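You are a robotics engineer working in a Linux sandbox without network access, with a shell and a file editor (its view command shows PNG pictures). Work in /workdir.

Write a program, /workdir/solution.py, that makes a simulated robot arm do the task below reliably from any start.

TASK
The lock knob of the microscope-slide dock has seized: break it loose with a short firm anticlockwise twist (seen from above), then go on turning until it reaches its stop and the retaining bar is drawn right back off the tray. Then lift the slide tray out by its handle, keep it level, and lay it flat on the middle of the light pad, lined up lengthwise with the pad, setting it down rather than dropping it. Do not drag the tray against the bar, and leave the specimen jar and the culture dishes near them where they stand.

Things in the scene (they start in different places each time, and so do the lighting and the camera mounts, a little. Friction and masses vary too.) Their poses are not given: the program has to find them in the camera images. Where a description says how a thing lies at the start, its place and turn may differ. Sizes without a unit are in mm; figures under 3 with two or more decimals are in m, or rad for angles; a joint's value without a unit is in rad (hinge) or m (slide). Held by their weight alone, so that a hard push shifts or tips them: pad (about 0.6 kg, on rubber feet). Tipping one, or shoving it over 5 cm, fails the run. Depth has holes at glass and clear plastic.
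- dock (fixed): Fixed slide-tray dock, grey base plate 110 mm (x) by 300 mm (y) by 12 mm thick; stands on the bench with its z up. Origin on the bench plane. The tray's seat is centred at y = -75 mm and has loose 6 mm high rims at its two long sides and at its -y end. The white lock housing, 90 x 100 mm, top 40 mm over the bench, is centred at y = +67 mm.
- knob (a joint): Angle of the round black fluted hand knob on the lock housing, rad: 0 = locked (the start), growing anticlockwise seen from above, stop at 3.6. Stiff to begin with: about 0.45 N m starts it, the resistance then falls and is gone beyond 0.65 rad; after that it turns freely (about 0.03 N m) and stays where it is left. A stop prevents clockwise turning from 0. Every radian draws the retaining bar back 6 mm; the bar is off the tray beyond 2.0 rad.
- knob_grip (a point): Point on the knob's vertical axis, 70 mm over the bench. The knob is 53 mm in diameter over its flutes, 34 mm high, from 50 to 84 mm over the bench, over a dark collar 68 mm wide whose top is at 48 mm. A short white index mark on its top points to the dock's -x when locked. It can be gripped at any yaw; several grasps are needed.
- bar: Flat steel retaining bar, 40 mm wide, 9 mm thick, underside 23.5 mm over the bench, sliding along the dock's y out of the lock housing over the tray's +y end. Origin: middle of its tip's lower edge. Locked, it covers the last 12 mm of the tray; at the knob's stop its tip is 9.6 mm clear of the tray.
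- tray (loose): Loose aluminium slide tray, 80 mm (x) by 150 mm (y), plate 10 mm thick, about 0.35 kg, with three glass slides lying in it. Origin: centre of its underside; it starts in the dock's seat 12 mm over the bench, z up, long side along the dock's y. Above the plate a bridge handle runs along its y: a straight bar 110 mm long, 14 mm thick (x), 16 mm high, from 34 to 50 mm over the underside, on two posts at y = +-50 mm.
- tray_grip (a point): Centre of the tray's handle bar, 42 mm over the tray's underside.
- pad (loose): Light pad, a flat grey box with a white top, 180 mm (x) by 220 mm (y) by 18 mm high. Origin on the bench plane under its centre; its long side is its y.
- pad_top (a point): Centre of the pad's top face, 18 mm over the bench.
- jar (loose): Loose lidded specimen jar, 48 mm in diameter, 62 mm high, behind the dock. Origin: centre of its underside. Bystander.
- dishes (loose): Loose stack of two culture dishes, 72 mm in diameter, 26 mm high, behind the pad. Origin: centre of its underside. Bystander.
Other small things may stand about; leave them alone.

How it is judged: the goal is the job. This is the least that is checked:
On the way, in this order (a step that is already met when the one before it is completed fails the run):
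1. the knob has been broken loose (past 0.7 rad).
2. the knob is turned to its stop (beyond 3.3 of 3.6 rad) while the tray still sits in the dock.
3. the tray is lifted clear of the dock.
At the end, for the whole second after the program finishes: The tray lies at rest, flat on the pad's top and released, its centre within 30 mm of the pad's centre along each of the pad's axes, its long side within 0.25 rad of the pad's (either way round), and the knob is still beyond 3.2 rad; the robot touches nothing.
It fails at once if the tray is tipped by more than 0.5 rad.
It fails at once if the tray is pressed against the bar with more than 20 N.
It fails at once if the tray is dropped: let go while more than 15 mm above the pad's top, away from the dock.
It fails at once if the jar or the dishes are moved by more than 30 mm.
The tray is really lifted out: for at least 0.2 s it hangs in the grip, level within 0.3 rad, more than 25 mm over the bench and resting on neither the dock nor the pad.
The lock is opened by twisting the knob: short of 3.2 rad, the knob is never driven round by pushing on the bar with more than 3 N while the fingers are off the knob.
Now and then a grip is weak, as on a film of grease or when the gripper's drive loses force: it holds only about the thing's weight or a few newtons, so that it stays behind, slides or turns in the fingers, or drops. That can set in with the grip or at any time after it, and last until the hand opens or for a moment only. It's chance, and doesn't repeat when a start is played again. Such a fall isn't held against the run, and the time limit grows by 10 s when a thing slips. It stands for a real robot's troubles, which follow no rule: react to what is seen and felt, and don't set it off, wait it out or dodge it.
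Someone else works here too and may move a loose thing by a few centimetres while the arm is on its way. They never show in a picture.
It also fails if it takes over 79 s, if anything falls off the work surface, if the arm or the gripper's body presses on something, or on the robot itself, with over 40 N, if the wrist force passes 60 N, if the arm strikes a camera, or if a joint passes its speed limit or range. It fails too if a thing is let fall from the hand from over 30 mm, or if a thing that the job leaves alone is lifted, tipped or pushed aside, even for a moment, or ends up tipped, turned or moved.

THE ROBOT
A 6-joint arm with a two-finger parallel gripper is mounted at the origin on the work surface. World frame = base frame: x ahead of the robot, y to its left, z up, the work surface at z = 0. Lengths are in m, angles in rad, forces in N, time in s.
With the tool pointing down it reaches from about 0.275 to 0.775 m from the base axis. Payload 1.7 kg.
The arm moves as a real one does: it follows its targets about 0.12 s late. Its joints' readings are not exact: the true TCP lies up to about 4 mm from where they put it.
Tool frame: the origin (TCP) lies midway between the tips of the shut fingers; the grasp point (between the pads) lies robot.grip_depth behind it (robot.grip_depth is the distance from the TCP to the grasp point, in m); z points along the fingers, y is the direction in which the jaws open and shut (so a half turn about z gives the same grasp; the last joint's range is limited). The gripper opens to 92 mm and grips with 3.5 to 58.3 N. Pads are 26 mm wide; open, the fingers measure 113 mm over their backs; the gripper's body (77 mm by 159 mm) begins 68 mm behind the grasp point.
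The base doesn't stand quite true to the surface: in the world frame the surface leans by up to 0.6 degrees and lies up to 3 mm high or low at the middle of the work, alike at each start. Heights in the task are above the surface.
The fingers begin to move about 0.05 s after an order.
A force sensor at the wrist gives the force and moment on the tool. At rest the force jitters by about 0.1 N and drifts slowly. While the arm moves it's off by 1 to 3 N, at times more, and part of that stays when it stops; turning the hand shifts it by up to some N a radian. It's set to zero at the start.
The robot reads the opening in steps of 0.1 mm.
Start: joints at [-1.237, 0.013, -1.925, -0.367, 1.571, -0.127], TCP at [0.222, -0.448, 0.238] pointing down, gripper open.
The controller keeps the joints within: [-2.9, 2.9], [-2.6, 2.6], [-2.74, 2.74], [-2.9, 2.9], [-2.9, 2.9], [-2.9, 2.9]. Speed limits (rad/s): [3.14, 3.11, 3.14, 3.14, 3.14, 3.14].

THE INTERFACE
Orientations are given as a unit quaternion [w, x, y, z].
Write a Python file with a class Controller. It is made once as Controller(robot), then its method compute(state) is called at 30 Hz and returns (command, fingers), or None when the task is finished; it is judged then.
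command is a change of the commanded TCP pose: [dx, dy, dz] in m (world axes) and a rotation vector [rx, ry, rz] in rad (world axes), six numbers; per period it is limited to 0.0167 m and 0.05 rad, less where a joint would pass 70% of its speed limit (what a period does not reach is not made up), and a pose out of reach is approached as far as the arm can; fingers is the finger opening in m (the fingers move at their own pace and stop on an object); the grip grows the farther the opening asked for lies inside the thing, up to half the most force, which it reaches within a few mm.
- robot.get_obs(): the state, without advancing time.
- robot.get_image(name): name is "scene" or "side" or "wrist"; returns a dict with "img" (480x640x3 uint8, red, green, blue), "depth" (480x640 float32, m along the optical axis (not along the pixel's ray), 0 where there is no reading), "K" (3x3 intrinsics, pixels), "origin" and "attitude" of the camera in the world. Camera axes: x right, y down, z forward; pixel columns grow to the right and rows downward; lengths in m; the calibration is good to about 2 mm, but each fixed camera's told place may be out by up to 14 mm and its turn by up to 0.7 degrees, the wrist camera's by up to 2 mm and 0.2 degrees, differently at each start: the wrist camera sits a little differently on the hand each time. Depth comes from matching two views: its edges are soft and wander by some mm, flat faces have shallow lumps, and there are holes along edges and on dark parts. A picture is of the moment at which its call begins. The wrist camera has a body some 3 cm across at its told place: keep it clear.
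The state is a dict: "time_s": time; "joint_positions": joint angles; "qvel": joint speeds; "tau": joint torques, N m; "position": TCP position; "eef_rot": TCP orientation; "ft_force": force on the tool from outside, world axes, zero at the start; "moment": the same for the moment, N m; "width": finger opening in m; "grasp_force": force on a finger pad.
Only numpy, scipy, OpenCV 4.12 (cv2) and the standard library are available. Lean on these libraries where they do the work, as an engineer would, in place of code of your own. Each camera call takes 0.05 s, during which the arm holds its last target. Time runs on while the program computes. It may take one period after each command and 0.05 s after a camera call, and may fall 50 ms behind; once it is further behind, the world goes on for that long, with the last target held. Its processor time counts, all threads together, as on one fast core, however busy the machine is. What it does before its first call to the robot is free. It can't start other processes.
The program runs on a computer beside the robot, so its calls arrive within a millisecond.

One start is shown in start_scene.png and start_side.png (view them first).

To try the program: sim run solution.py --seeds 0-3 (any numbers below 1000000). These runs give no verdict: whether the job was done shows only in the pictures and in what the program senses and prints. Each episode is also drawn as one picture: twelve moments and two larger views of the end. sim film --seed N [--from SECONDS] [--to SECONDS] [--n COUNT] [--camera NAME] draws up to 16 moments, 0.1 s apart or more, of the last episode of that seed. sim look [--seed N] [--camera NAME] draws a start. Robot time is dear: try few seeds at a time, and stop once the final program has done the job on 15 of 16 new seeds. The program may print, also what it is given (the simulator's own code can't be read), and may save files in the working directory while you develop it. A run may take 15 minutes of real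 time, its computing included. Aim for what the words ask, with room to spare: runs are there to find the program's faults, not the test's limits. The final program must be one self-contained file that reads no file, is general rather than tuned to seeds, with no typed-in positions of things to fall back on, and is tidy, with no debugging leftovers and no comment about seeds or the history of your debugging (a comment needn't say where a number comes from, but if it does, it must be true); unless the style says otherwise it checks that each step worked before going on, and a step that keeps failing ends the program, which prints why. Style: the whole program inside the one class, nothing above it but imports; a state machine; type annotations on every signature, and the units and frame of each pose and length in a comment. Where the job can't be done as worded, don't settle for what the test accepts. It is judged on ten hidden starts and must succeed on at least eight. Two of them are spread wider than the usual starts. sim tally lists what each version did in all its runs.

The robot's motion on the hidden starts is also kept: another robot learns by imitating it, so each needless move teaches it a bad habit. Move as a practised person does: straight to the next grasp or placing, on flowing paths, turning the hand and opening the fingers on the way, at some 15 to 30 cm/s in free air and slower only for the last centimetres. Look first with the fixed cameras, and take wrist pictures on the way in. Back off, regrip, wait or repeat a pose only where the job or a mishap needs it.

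View /workdir/start_scene.png

View /workdir/start_side.png

```bash
cd /workdir; ls -la; sim --help; sim run --help; sim look --help; sim film --help; python3 -V; nproc
```

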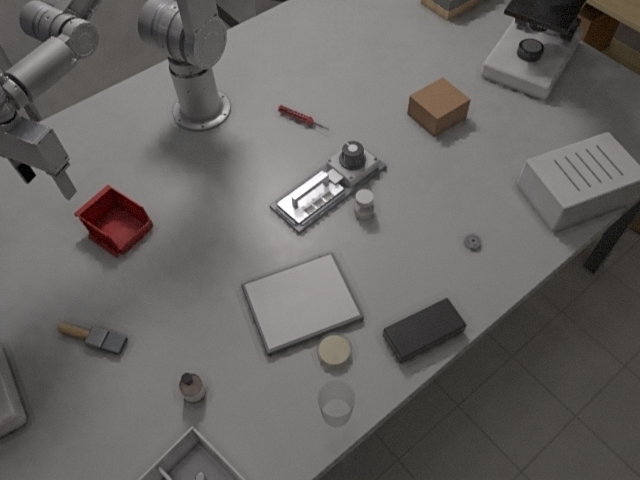

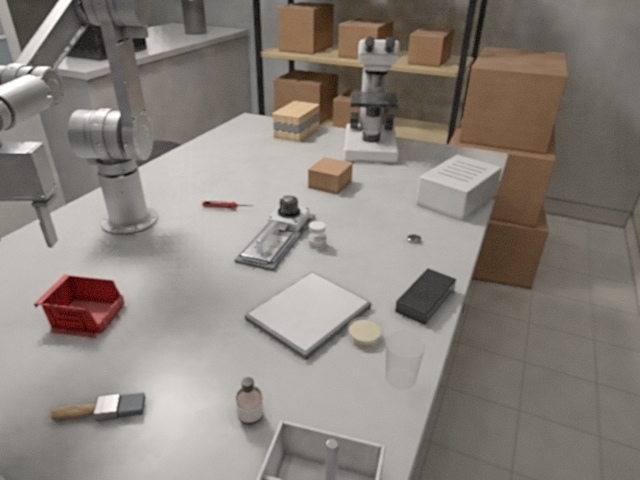

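```text
total 772
drwxr-xr-x  3 agent agent   4096 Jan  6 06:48 .
drwxr-xr-x 23 root  root    4096 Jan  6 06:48 ..
drwxr-xr-x  2 agent agent   4096 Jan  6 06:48 pics
-rw-r--r--  1 agent agent 381033 Jan  1  1970 start_scene.png
-rw-r--r--  1 agent agent 390789 Jan  1  1970 start_side.png
usage: sim [-h] {run,look,film,tally} ...

positional arguments:
  {run,look,film,tally}

options:
  -h, --help            show this help message and exit
usage: sim run [-h] [--seeds SEEDS] [--film] program

positional arguments:
  program

options:
  -h, --help     show this help message and exit
  --seeds SEEDS
  --film
usage: sim look [-h] [--seed SEED] [--camera CAMERA]

options:
  -h, --help       show this help message and exit
  --seed SEED
  --camera CAMERA
usage: sim film [-h] [--seed SEED] [--from START] [--to STOP] [--n N]
                [--camera CAMERA]

options:
  -h, --help       show this help message and exit
  --seed SEED
  --from START
  --to STOP
  --n N
  --camera CAMERA
Python 3.13.15
4
```

```bash
cd /workdir; mkdir -p data; cat > grab.py <<'E'
import numpy as np, pickle, os, time
class Controller:
    def __init__(s, robot):
        s.r=robot
        print([a for a in dir(robot) if not a.startswith('_')], robot.grip_depth)
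    def compute(s, st):
        d={n:s.r.get_image(n) for n in ('scene','side','wrist')}
        d['st']=st
        k=len(os.listdir('/workdir/data'))
        pickle.dump(d,open(f'/workdir/data/s{k}.pkl','wb'))
        if k==0:
            print(st)
            for n in ('scene','side','wrist'): print(n,{a:b for a,b in d[n].items() if a not in('img','depth')})
        return None
E
sim run grab.py --seeds 0; ls -la data pics; python3 -c "import cv2,scipy,matplotlib"
```

```text
seed 0: ran (1.45 s)
  peaks (forces smoothed over 0.04 s; joint_speed as a share of its limit): {'wrist_N': 0.01, 'joint_speed': 0.0}
  printed:
    ['IKError', 'get_image', 'get_obs', 'grip_depth'] 0.0115
    {'time_s': 0.0, 'joint_positions': array([-1.23680599,  0.01329781, -1.92601254, -0.36720136,  1.57079829,
           -0.12680369]), 'qvel': array([ 0.00045784, -0.00030269, -0.00092786, -0.0004846 , -0.00078613,
            0.00020364]), 'tau': array([ 1.29872625e-01, -1.34645428e+01,  1.30431782e+01, -3.16124481e+00,
            6.47865201e-03,  1.99801997e-03]), 'position': array([ 0.2222486 , -0.44759052,  0.23795143]), 'eef_rot': array([-4.14377978e-04,  8.49899651e-01, -5.26944165e-01, -5.08982932e-04]), 'ft_force': array([0., 0., 0.]), 'moment': array([-4.87306251e-05, -6.85655464e-04,  4.14760121e-04]), 'grasp_force': 0.0, 'width': 0.09193200000000001}
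    scene {'K': array([[595.80615042,   0.        , 334.40192539],
           [  0.        , 595.80615042, 233.12665775],
           [  0.        ,   0.        ,   1.        ]]), 'origin': array([ 1.17152595, -0.48083338,  1.19493234]), 'attitude': array([-0.26249428,  0.8651224 ,  0.40799266, -0.12728701])}
    side {'K': array([[483.89700587,   0.        , 314.09500118],
           [  0.        , 483.89700587, 245.44346275],
           [  0.        ,   0.        ,   1.        ]]), 'origin': array([ 1.00936284, -0.90573967,  0.65831572]), 'attitude': array([-0.47977933,  0.85060706,  0.18687387, -0.10657195])}
    wrist {'K': array([[357.31947371,   0.        , 320.24097786],
           [  0.        , 357.31947371, 236.32250267],
           [  0.        ,   0.        ,   1.        ]]), 'origin': array([ 0.26858413, -0.5092007 ,  0.39945621]), 'attitude': array([-0.03098433, -0.22600601,  0.96426952,  0.13470539])}
1 run
data:
total 6312
drwxr-xr-x 2 agent agent    4096 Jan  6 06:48 .
drwxr-xr-x 4 agent agent    4096 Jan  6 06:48 ..
-rw-r--r-- 1 agent agent 6453024 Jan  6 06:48 s0.pkl

pics:
total 8
drwxr-xr-x 2 agent agent 4096 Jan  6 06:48 .
drwxr-xr-x 4 agent agent 4096 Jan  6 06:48 ..
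Traceback (most recent call last):
  File "<string>", line 1, in <module>
    import cv2,scipy,matplotlib
ModuleNotFoundError: No module named 'matplotlib'
```

```bash
cd /workdir; sim run grab.py --seeds 1-11 | grep -v peaks; ls data pics; cat > common.py <<'E'
import numpy as np, pickle, cv2
from scipy.spatial.transform import Rotation as Ro
def load(k): return pickle.load(open(f'/workdir/data/s{k}.pkl','rb'))
def R(q): return Ro.from_quat([q[1],q[2],q[3],q[0]]).as_matrix()
def cloud(d):
    K=d['K'];v,u=np.mgrid[:480,:640];z=d['depth']
    p=np.stack([(u-K[0,2])/K[0,0]*z,(v-K[1,2])/K[1,1]*z,z],-1)
    return p@R(d['attitude']).T+d['origin']
def hcol(h,lo,hi,valid):
    c=cv2.applyColorMap(np.clip((h-lo)/(hi-lo)*255,0,255).astype(np.uint8),cv2.COLORMAP_TURBO); c[~valid]=0; return c
E
python3 -c "
from common import *
for n in ('scene','side'):
  ims=[load(k)[n]['img'][...,::-1] for k in range(12)]
  cv2.imwrite(f'pics/all_{n}.png',np.vstack([np.hstack(ims[i*3:i*3+3]) for i in range(4)]))
d=load(0)
cv2.imwrite('pics/d0.png',np.vstack([np.hstack([d[n]['img'][...,::-1] for n in ('scene','side','wrist')]),np.hstack([hcol(cloud(d[n])[...,2],-.02,.1,d[n]['depth']>0) for n in ('scene','side','wrist')])]))
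for k in range(12):
  d=load(k);print(d['scene']['origin'],d['side']['origin'],d['wrist']['origin'],d['st']['position'],d['st']['eef_rot'])
"
```

View /workdir/pics/all_scene.png

View /workdir/pics/d0.png

```text
seed 1: ran (1.45 s)
  printed:
    ['IKError', 'get_image', 'get_obs', 'grip_depth'] 0.0115
seed 2: ran (1.45 s)
  printed:
    ['IKError', 'get_image', 'get_obs', 'grip_depth'] 0.0115
seed 3: ran (1.45 s)
  printed:
    ['IKError', 'get_image', 'get_obs', 'grip_depth'] 0.0115
seed 4: ran (1.45 s)
  printed:
    ['IKError', 'get_image', 'get_obs', 'grip_depth'] 0.0115
seed 5: ran (1.45 s)
  printed:
    ['IKError', 'get_image', 'get_obs', 'grip_depth'] 0.0115
seed 6: ran (1.45 s)
  printed:
    ['IKError', 'get_image', 'get_obs', 'grip_depth'] 0.0115
seed 7: ran (1.45 s)
  printed:
    ['IKError', 'get_image', 'get_obs', 'grip_depth'] 0.0115
seed 8: ran (1.45 s)
  printed:
    ['IKError', 'get_image', 'get_obs', 'grip_depth'] 0.0115
seed 9: ran (1.45 s)
  printed:
    ['IKError', 'get_image', 'get_obs', 'grip_depth'] 0.0115
seed 10: ran (1.45 s)
  printed:
    ['IKError', 'get_image', 'get_obs', 'grip_depth'] 0.0115
seed 11: ran (1.45 s)
  printed:
    ['IKError', 'get_image', 'get_obs', 'grip_depth'] 0.0115
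11 run
data:
s0.pkl
s1.pkl
s10.pkl
s11.pkl
s2.pkl
s3.pkl
s4.pkl
s5.pkl
s6.pkl
s7.pkl
s8.pkl
s9.pkl

pics:
[ 1.17152595 -0.48083338  1.19493234] [ 1.00936284 -0.90573967  0.65831572] [ 0.26858413 -0.5092007   0.39945621] [ 0.2222486  -0.44759052  0.23795143] [-4.14377978e-04  8.49899651e-01 -5.26944165e-01 -5.08982932e-04]
[ 1.1775639  -0.50030705  1.14903349] [ 1.00922485 -0.89211015  0.67357924] [ 0.26858444 -0.50920059  0.39945633] [ 0.2222493  -0.4475897   0.23794986] [-4.15252070e-04  8.49898926e-01 -5.26945332e-01 -5.09688667e-04]
[ 1.18816593 -0.46842268  1.17258334] [ 1.00782041 -0.88305086  0.69668039] [ 0.26858242 -0.50920103  0.39945762] [ 0.22224993 -0.44758935  0.23795006] [-4.14699961e-04  8.49899166e-01 -5.26944945e-01 -5.10452173e-04]
[ 1.19000182 -0.48204021  1.17454632] [ 0.98875128 -0.87417856  0.66260964] [ 0.26858352 -0.5092009   0.39945614] [ 0.22224989 -0.44758893  0.23794942] [-4.16650395e-04  8.49899323e-01 -5.26944691e-01 -5.09627683e-04]
[ 1.18674844 -0.45932692  1.1808551 ] [ 1.02455835 -0.92187946  0.68853075] [ 0.2685853  -0.50920034  0.39945621] [ 0.22224942 -0.44758921  0.23794959] [-4.16056796e-04  8.49899291e-01 -5.26944742e-01 -5.10403376e-04]
[ 1.18159306 -0.48813174  1.17749246] [ 0.98789555 -0.89611947  0.68359887] [ 0.26858213 -0.50920114  0.39945745] [ 0.2222499  -0.44758983  0.23795103] [-4.14534534e-04  8.49899941e-01 -5.26943698e-01 -5.08275190e-04]
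[ 1.16342696 -0.49178919  1.15099478] [ 0.98908313 -0.90532385  0.68372561] [ 0.26858571 -0.50920033  0.39945542] [ 0.22224894 -0.44759025  0.23795005] [-4.14922005e-04  8.49899281e-01 -5.26944761e-01 -5.08992911e-04]
[ 1.1750309  -0.47996881  1.18631213] [ 1.00632399 -0.89750143  0.67782213] [ 0.26858429 -0.50920067  0.39945609] [ 0.22224796 -0.44759022  0.23795077] [-4.13864060e-04  8.49898170e-01 -5.26946552e-01 -5.09860446e-04]
[ 1.20922447 -0.47721704  1.15000716] [ 1.02194351 -0.90813298  0.70249267] [ 0.26858231 -0.50920115  0.39945702] [ 0.22224917 -0.44758815  0.23794847] [-4.17189886e-04  8.49898538e-01 -5.26945956e-01 -5.10881776e-04]
[ 1.17403009 -0.46972941  1.16374604] [ 1.02108313 -0.88646982  0.67810553] [ 0.26858364 -0.5092004   0.39945943] [ 0.22224975 -0.44758937  0.23795149] [-4.14163119e-04  8.49899424e-01 -5.26944529e-01 -5.10164365e-04]
[ 1.16470474 -0.46245468  1.17374083] [ 1.01918924 -0.90814271  0.70956197] [ 0.26858381 -0.50920066  0.39945719] [ 0.22225036 -0.44758911  0.23794963] [-4.15188539e-04  8.49899090e-01 -5.26945069e-01 -5.08923434e-04]
[ 1.17449101 -0.46882926  1.17679261] [ 1.02598276 -0.87962391  0.70231629] [ 0.26858414 -0.50920059  0.399457  ] [ 0.22224928 -0.44758912  0.23794857] [-4.16871127e-04  8.49899516e-01 -5.26944378e-01 -5.11026320e-04]
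```

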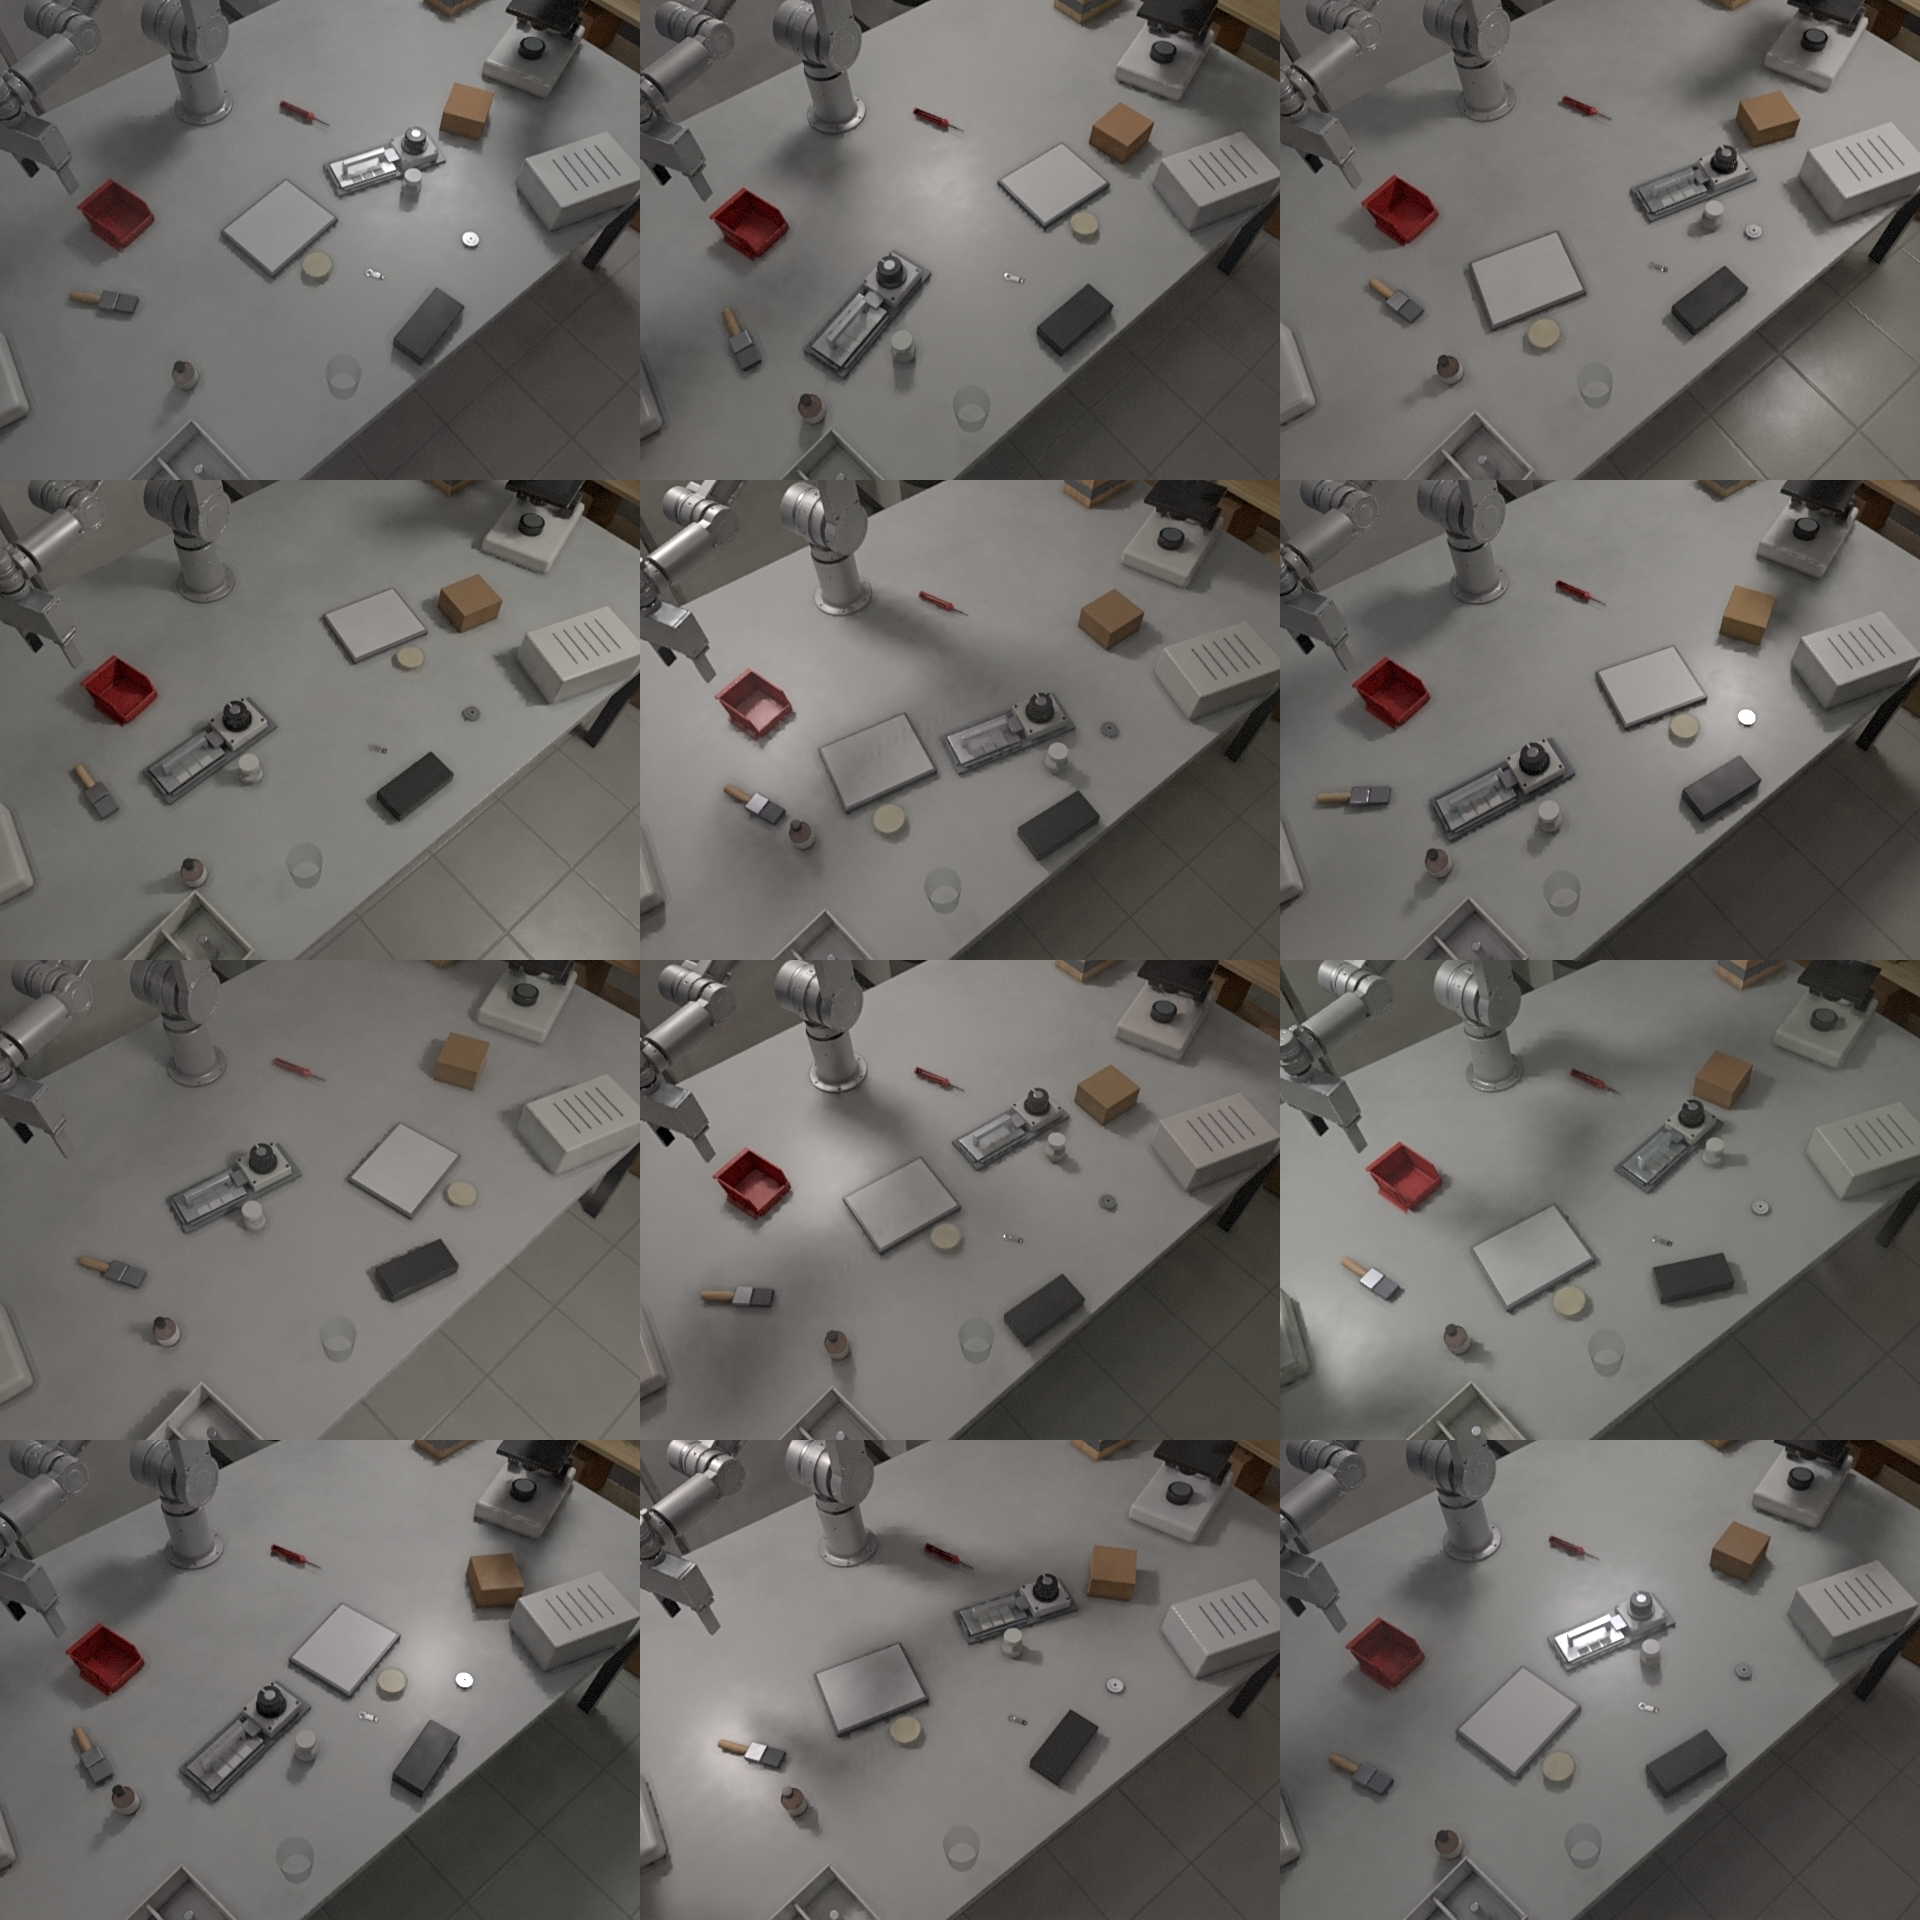

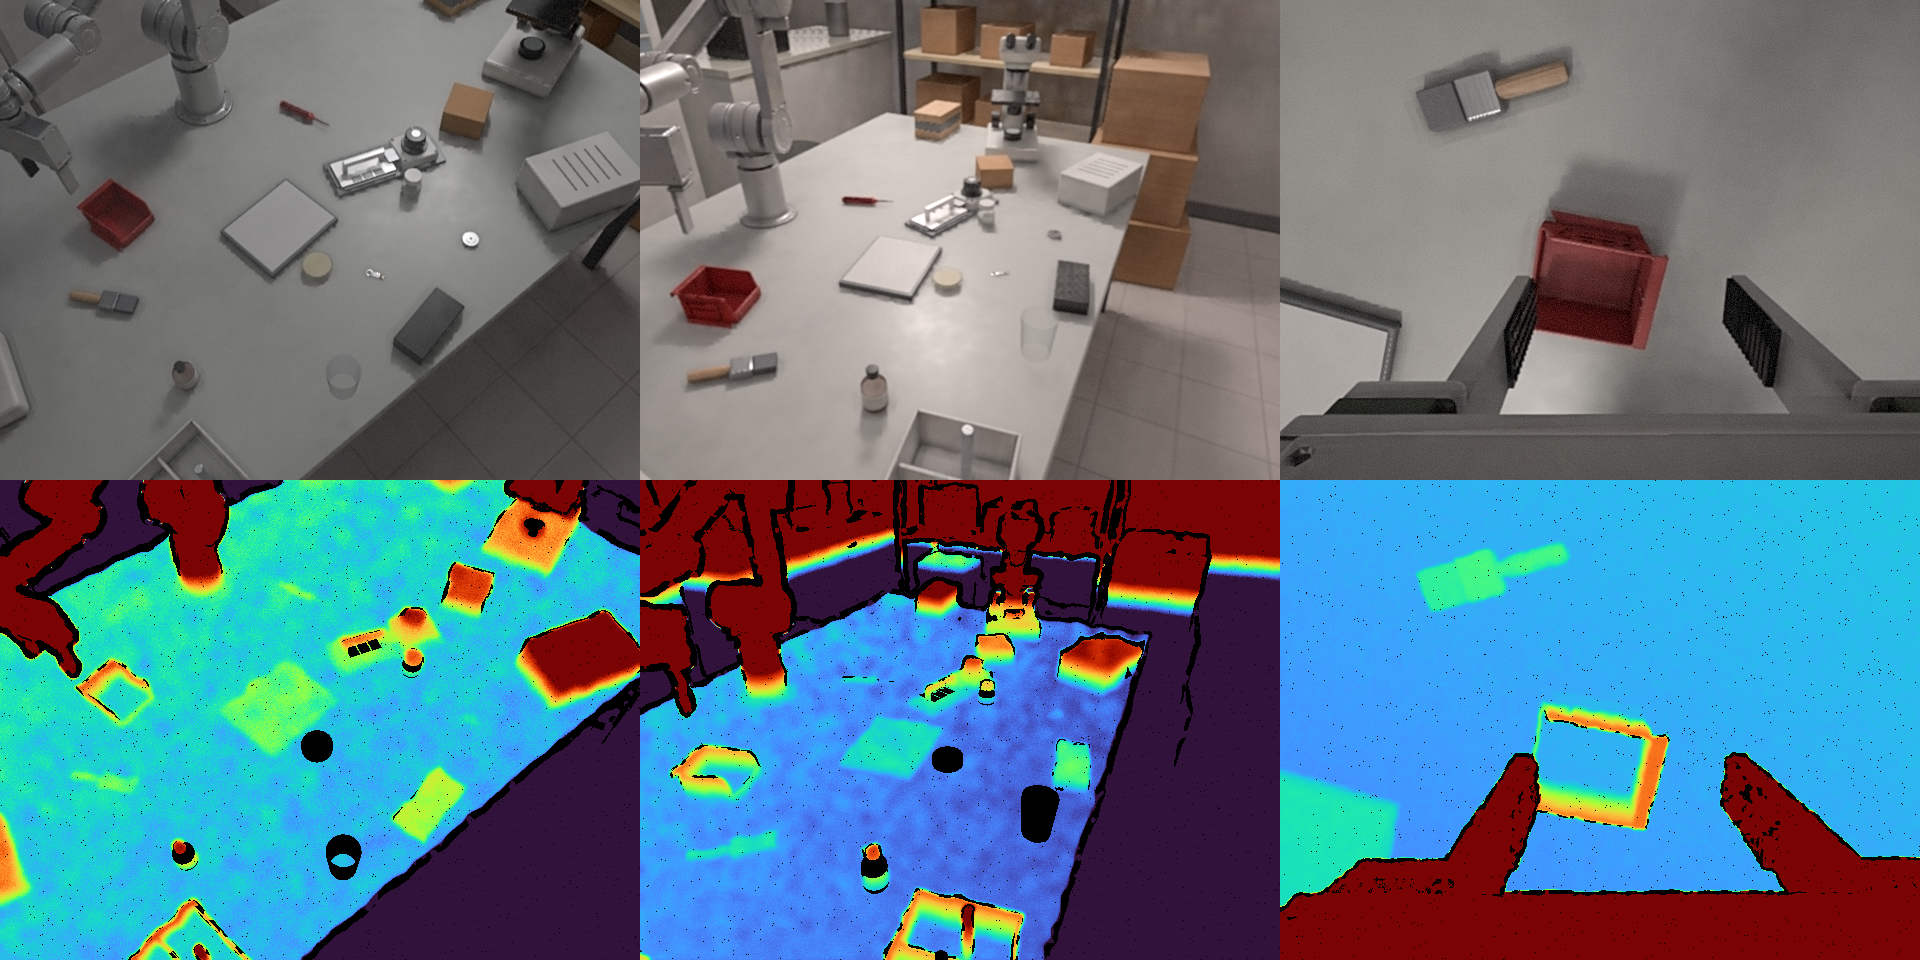

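```bash
cd /workdir; cat > coarse.py <<'E'
from common import *
import time
def pts(d,step=2):
    P=cloud(d)[::step,::step][d['depth'][::step,::step]>0]
    P=P[(P[:,0]>0.1)&(P[:,0]<0.95)&(abs(P[:,1])<0.65)&(P[:,2]>-0.06)&(P[:,2]<0.2)]
    S=P[::7];A=np.c_[S[:,:2],np.ones(len(S))];c=np.array([0,0,np.median(S[:,2])])
    for tol in(.02,.01,.005,.004):
        m=abs(S[:,2]-A@c)<tol;c=np.linalg.lstsq(A[m],S[m,2],rcond=None)[0]
    P[:,2]-=P[:,:2]@c[:2]+c[2]
    return P,c
def hmap(P,cell):
    nx,ny=int(.85/cell)+1,int(1.3/cell)+1
    i=((P[:,0]-.1)/cell).astype(int)*ny+((P[:,1]+.65)/cell).astype(int)
    H=np.full(nx*ny,-1,np.float32);np.maximum.at(H,i,P[:,2].astype(np.float32))
    return H.reshape(nx,ny)
if __name__=='__main__':
  rows=[]
  for n in('scene','side'):
    r=[]
    for k in (0,4,10):
        P,c=pts(load(k)[n],1);print(c)
        H=hmap(P,.004);r.append(cv2.resize(hcol(H,-.01,.1,H>-1),None,fx=2,fy=2,interpolation=0))
    rows.append(np.hstack(r))
  cv2.imwrite('pics/h.png',np.vstack(rows))
  d=load(0);Rt=R(d['st']['eef_rot']);print(Rt.T@(d['wrist']['origin']-d['st']['position']));print(Rt.T@R(d['wrist']['attitude']))
E
python3 coarse.py
```

View /workdir/pics/h.png

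```text
[-1.24334022e-02 -7.32673973e-05  1.97908174e-02]
[-0.01234832 -0.00797736  0.01576257]
[-0.01012061 -0.01128663  0.00309403]
[-0.01514355 -0.00294799  0.00674182]
[-0.01088474 -0.00277821  0.00608661]
[-0.0038732  -0.00595365  0.01158966]
[ 0.07557743 -0.01413431 -0.16160094]
[[-5.01235114e-04 -9.62145136e-01 -2.72537128e-01]
 [ 9.99999407e-01 -2.18809110e-04 -1.06667557e-03]
 [ 9.66663104e-04 -2.72537501e-01  9.62144675e-01]]
```

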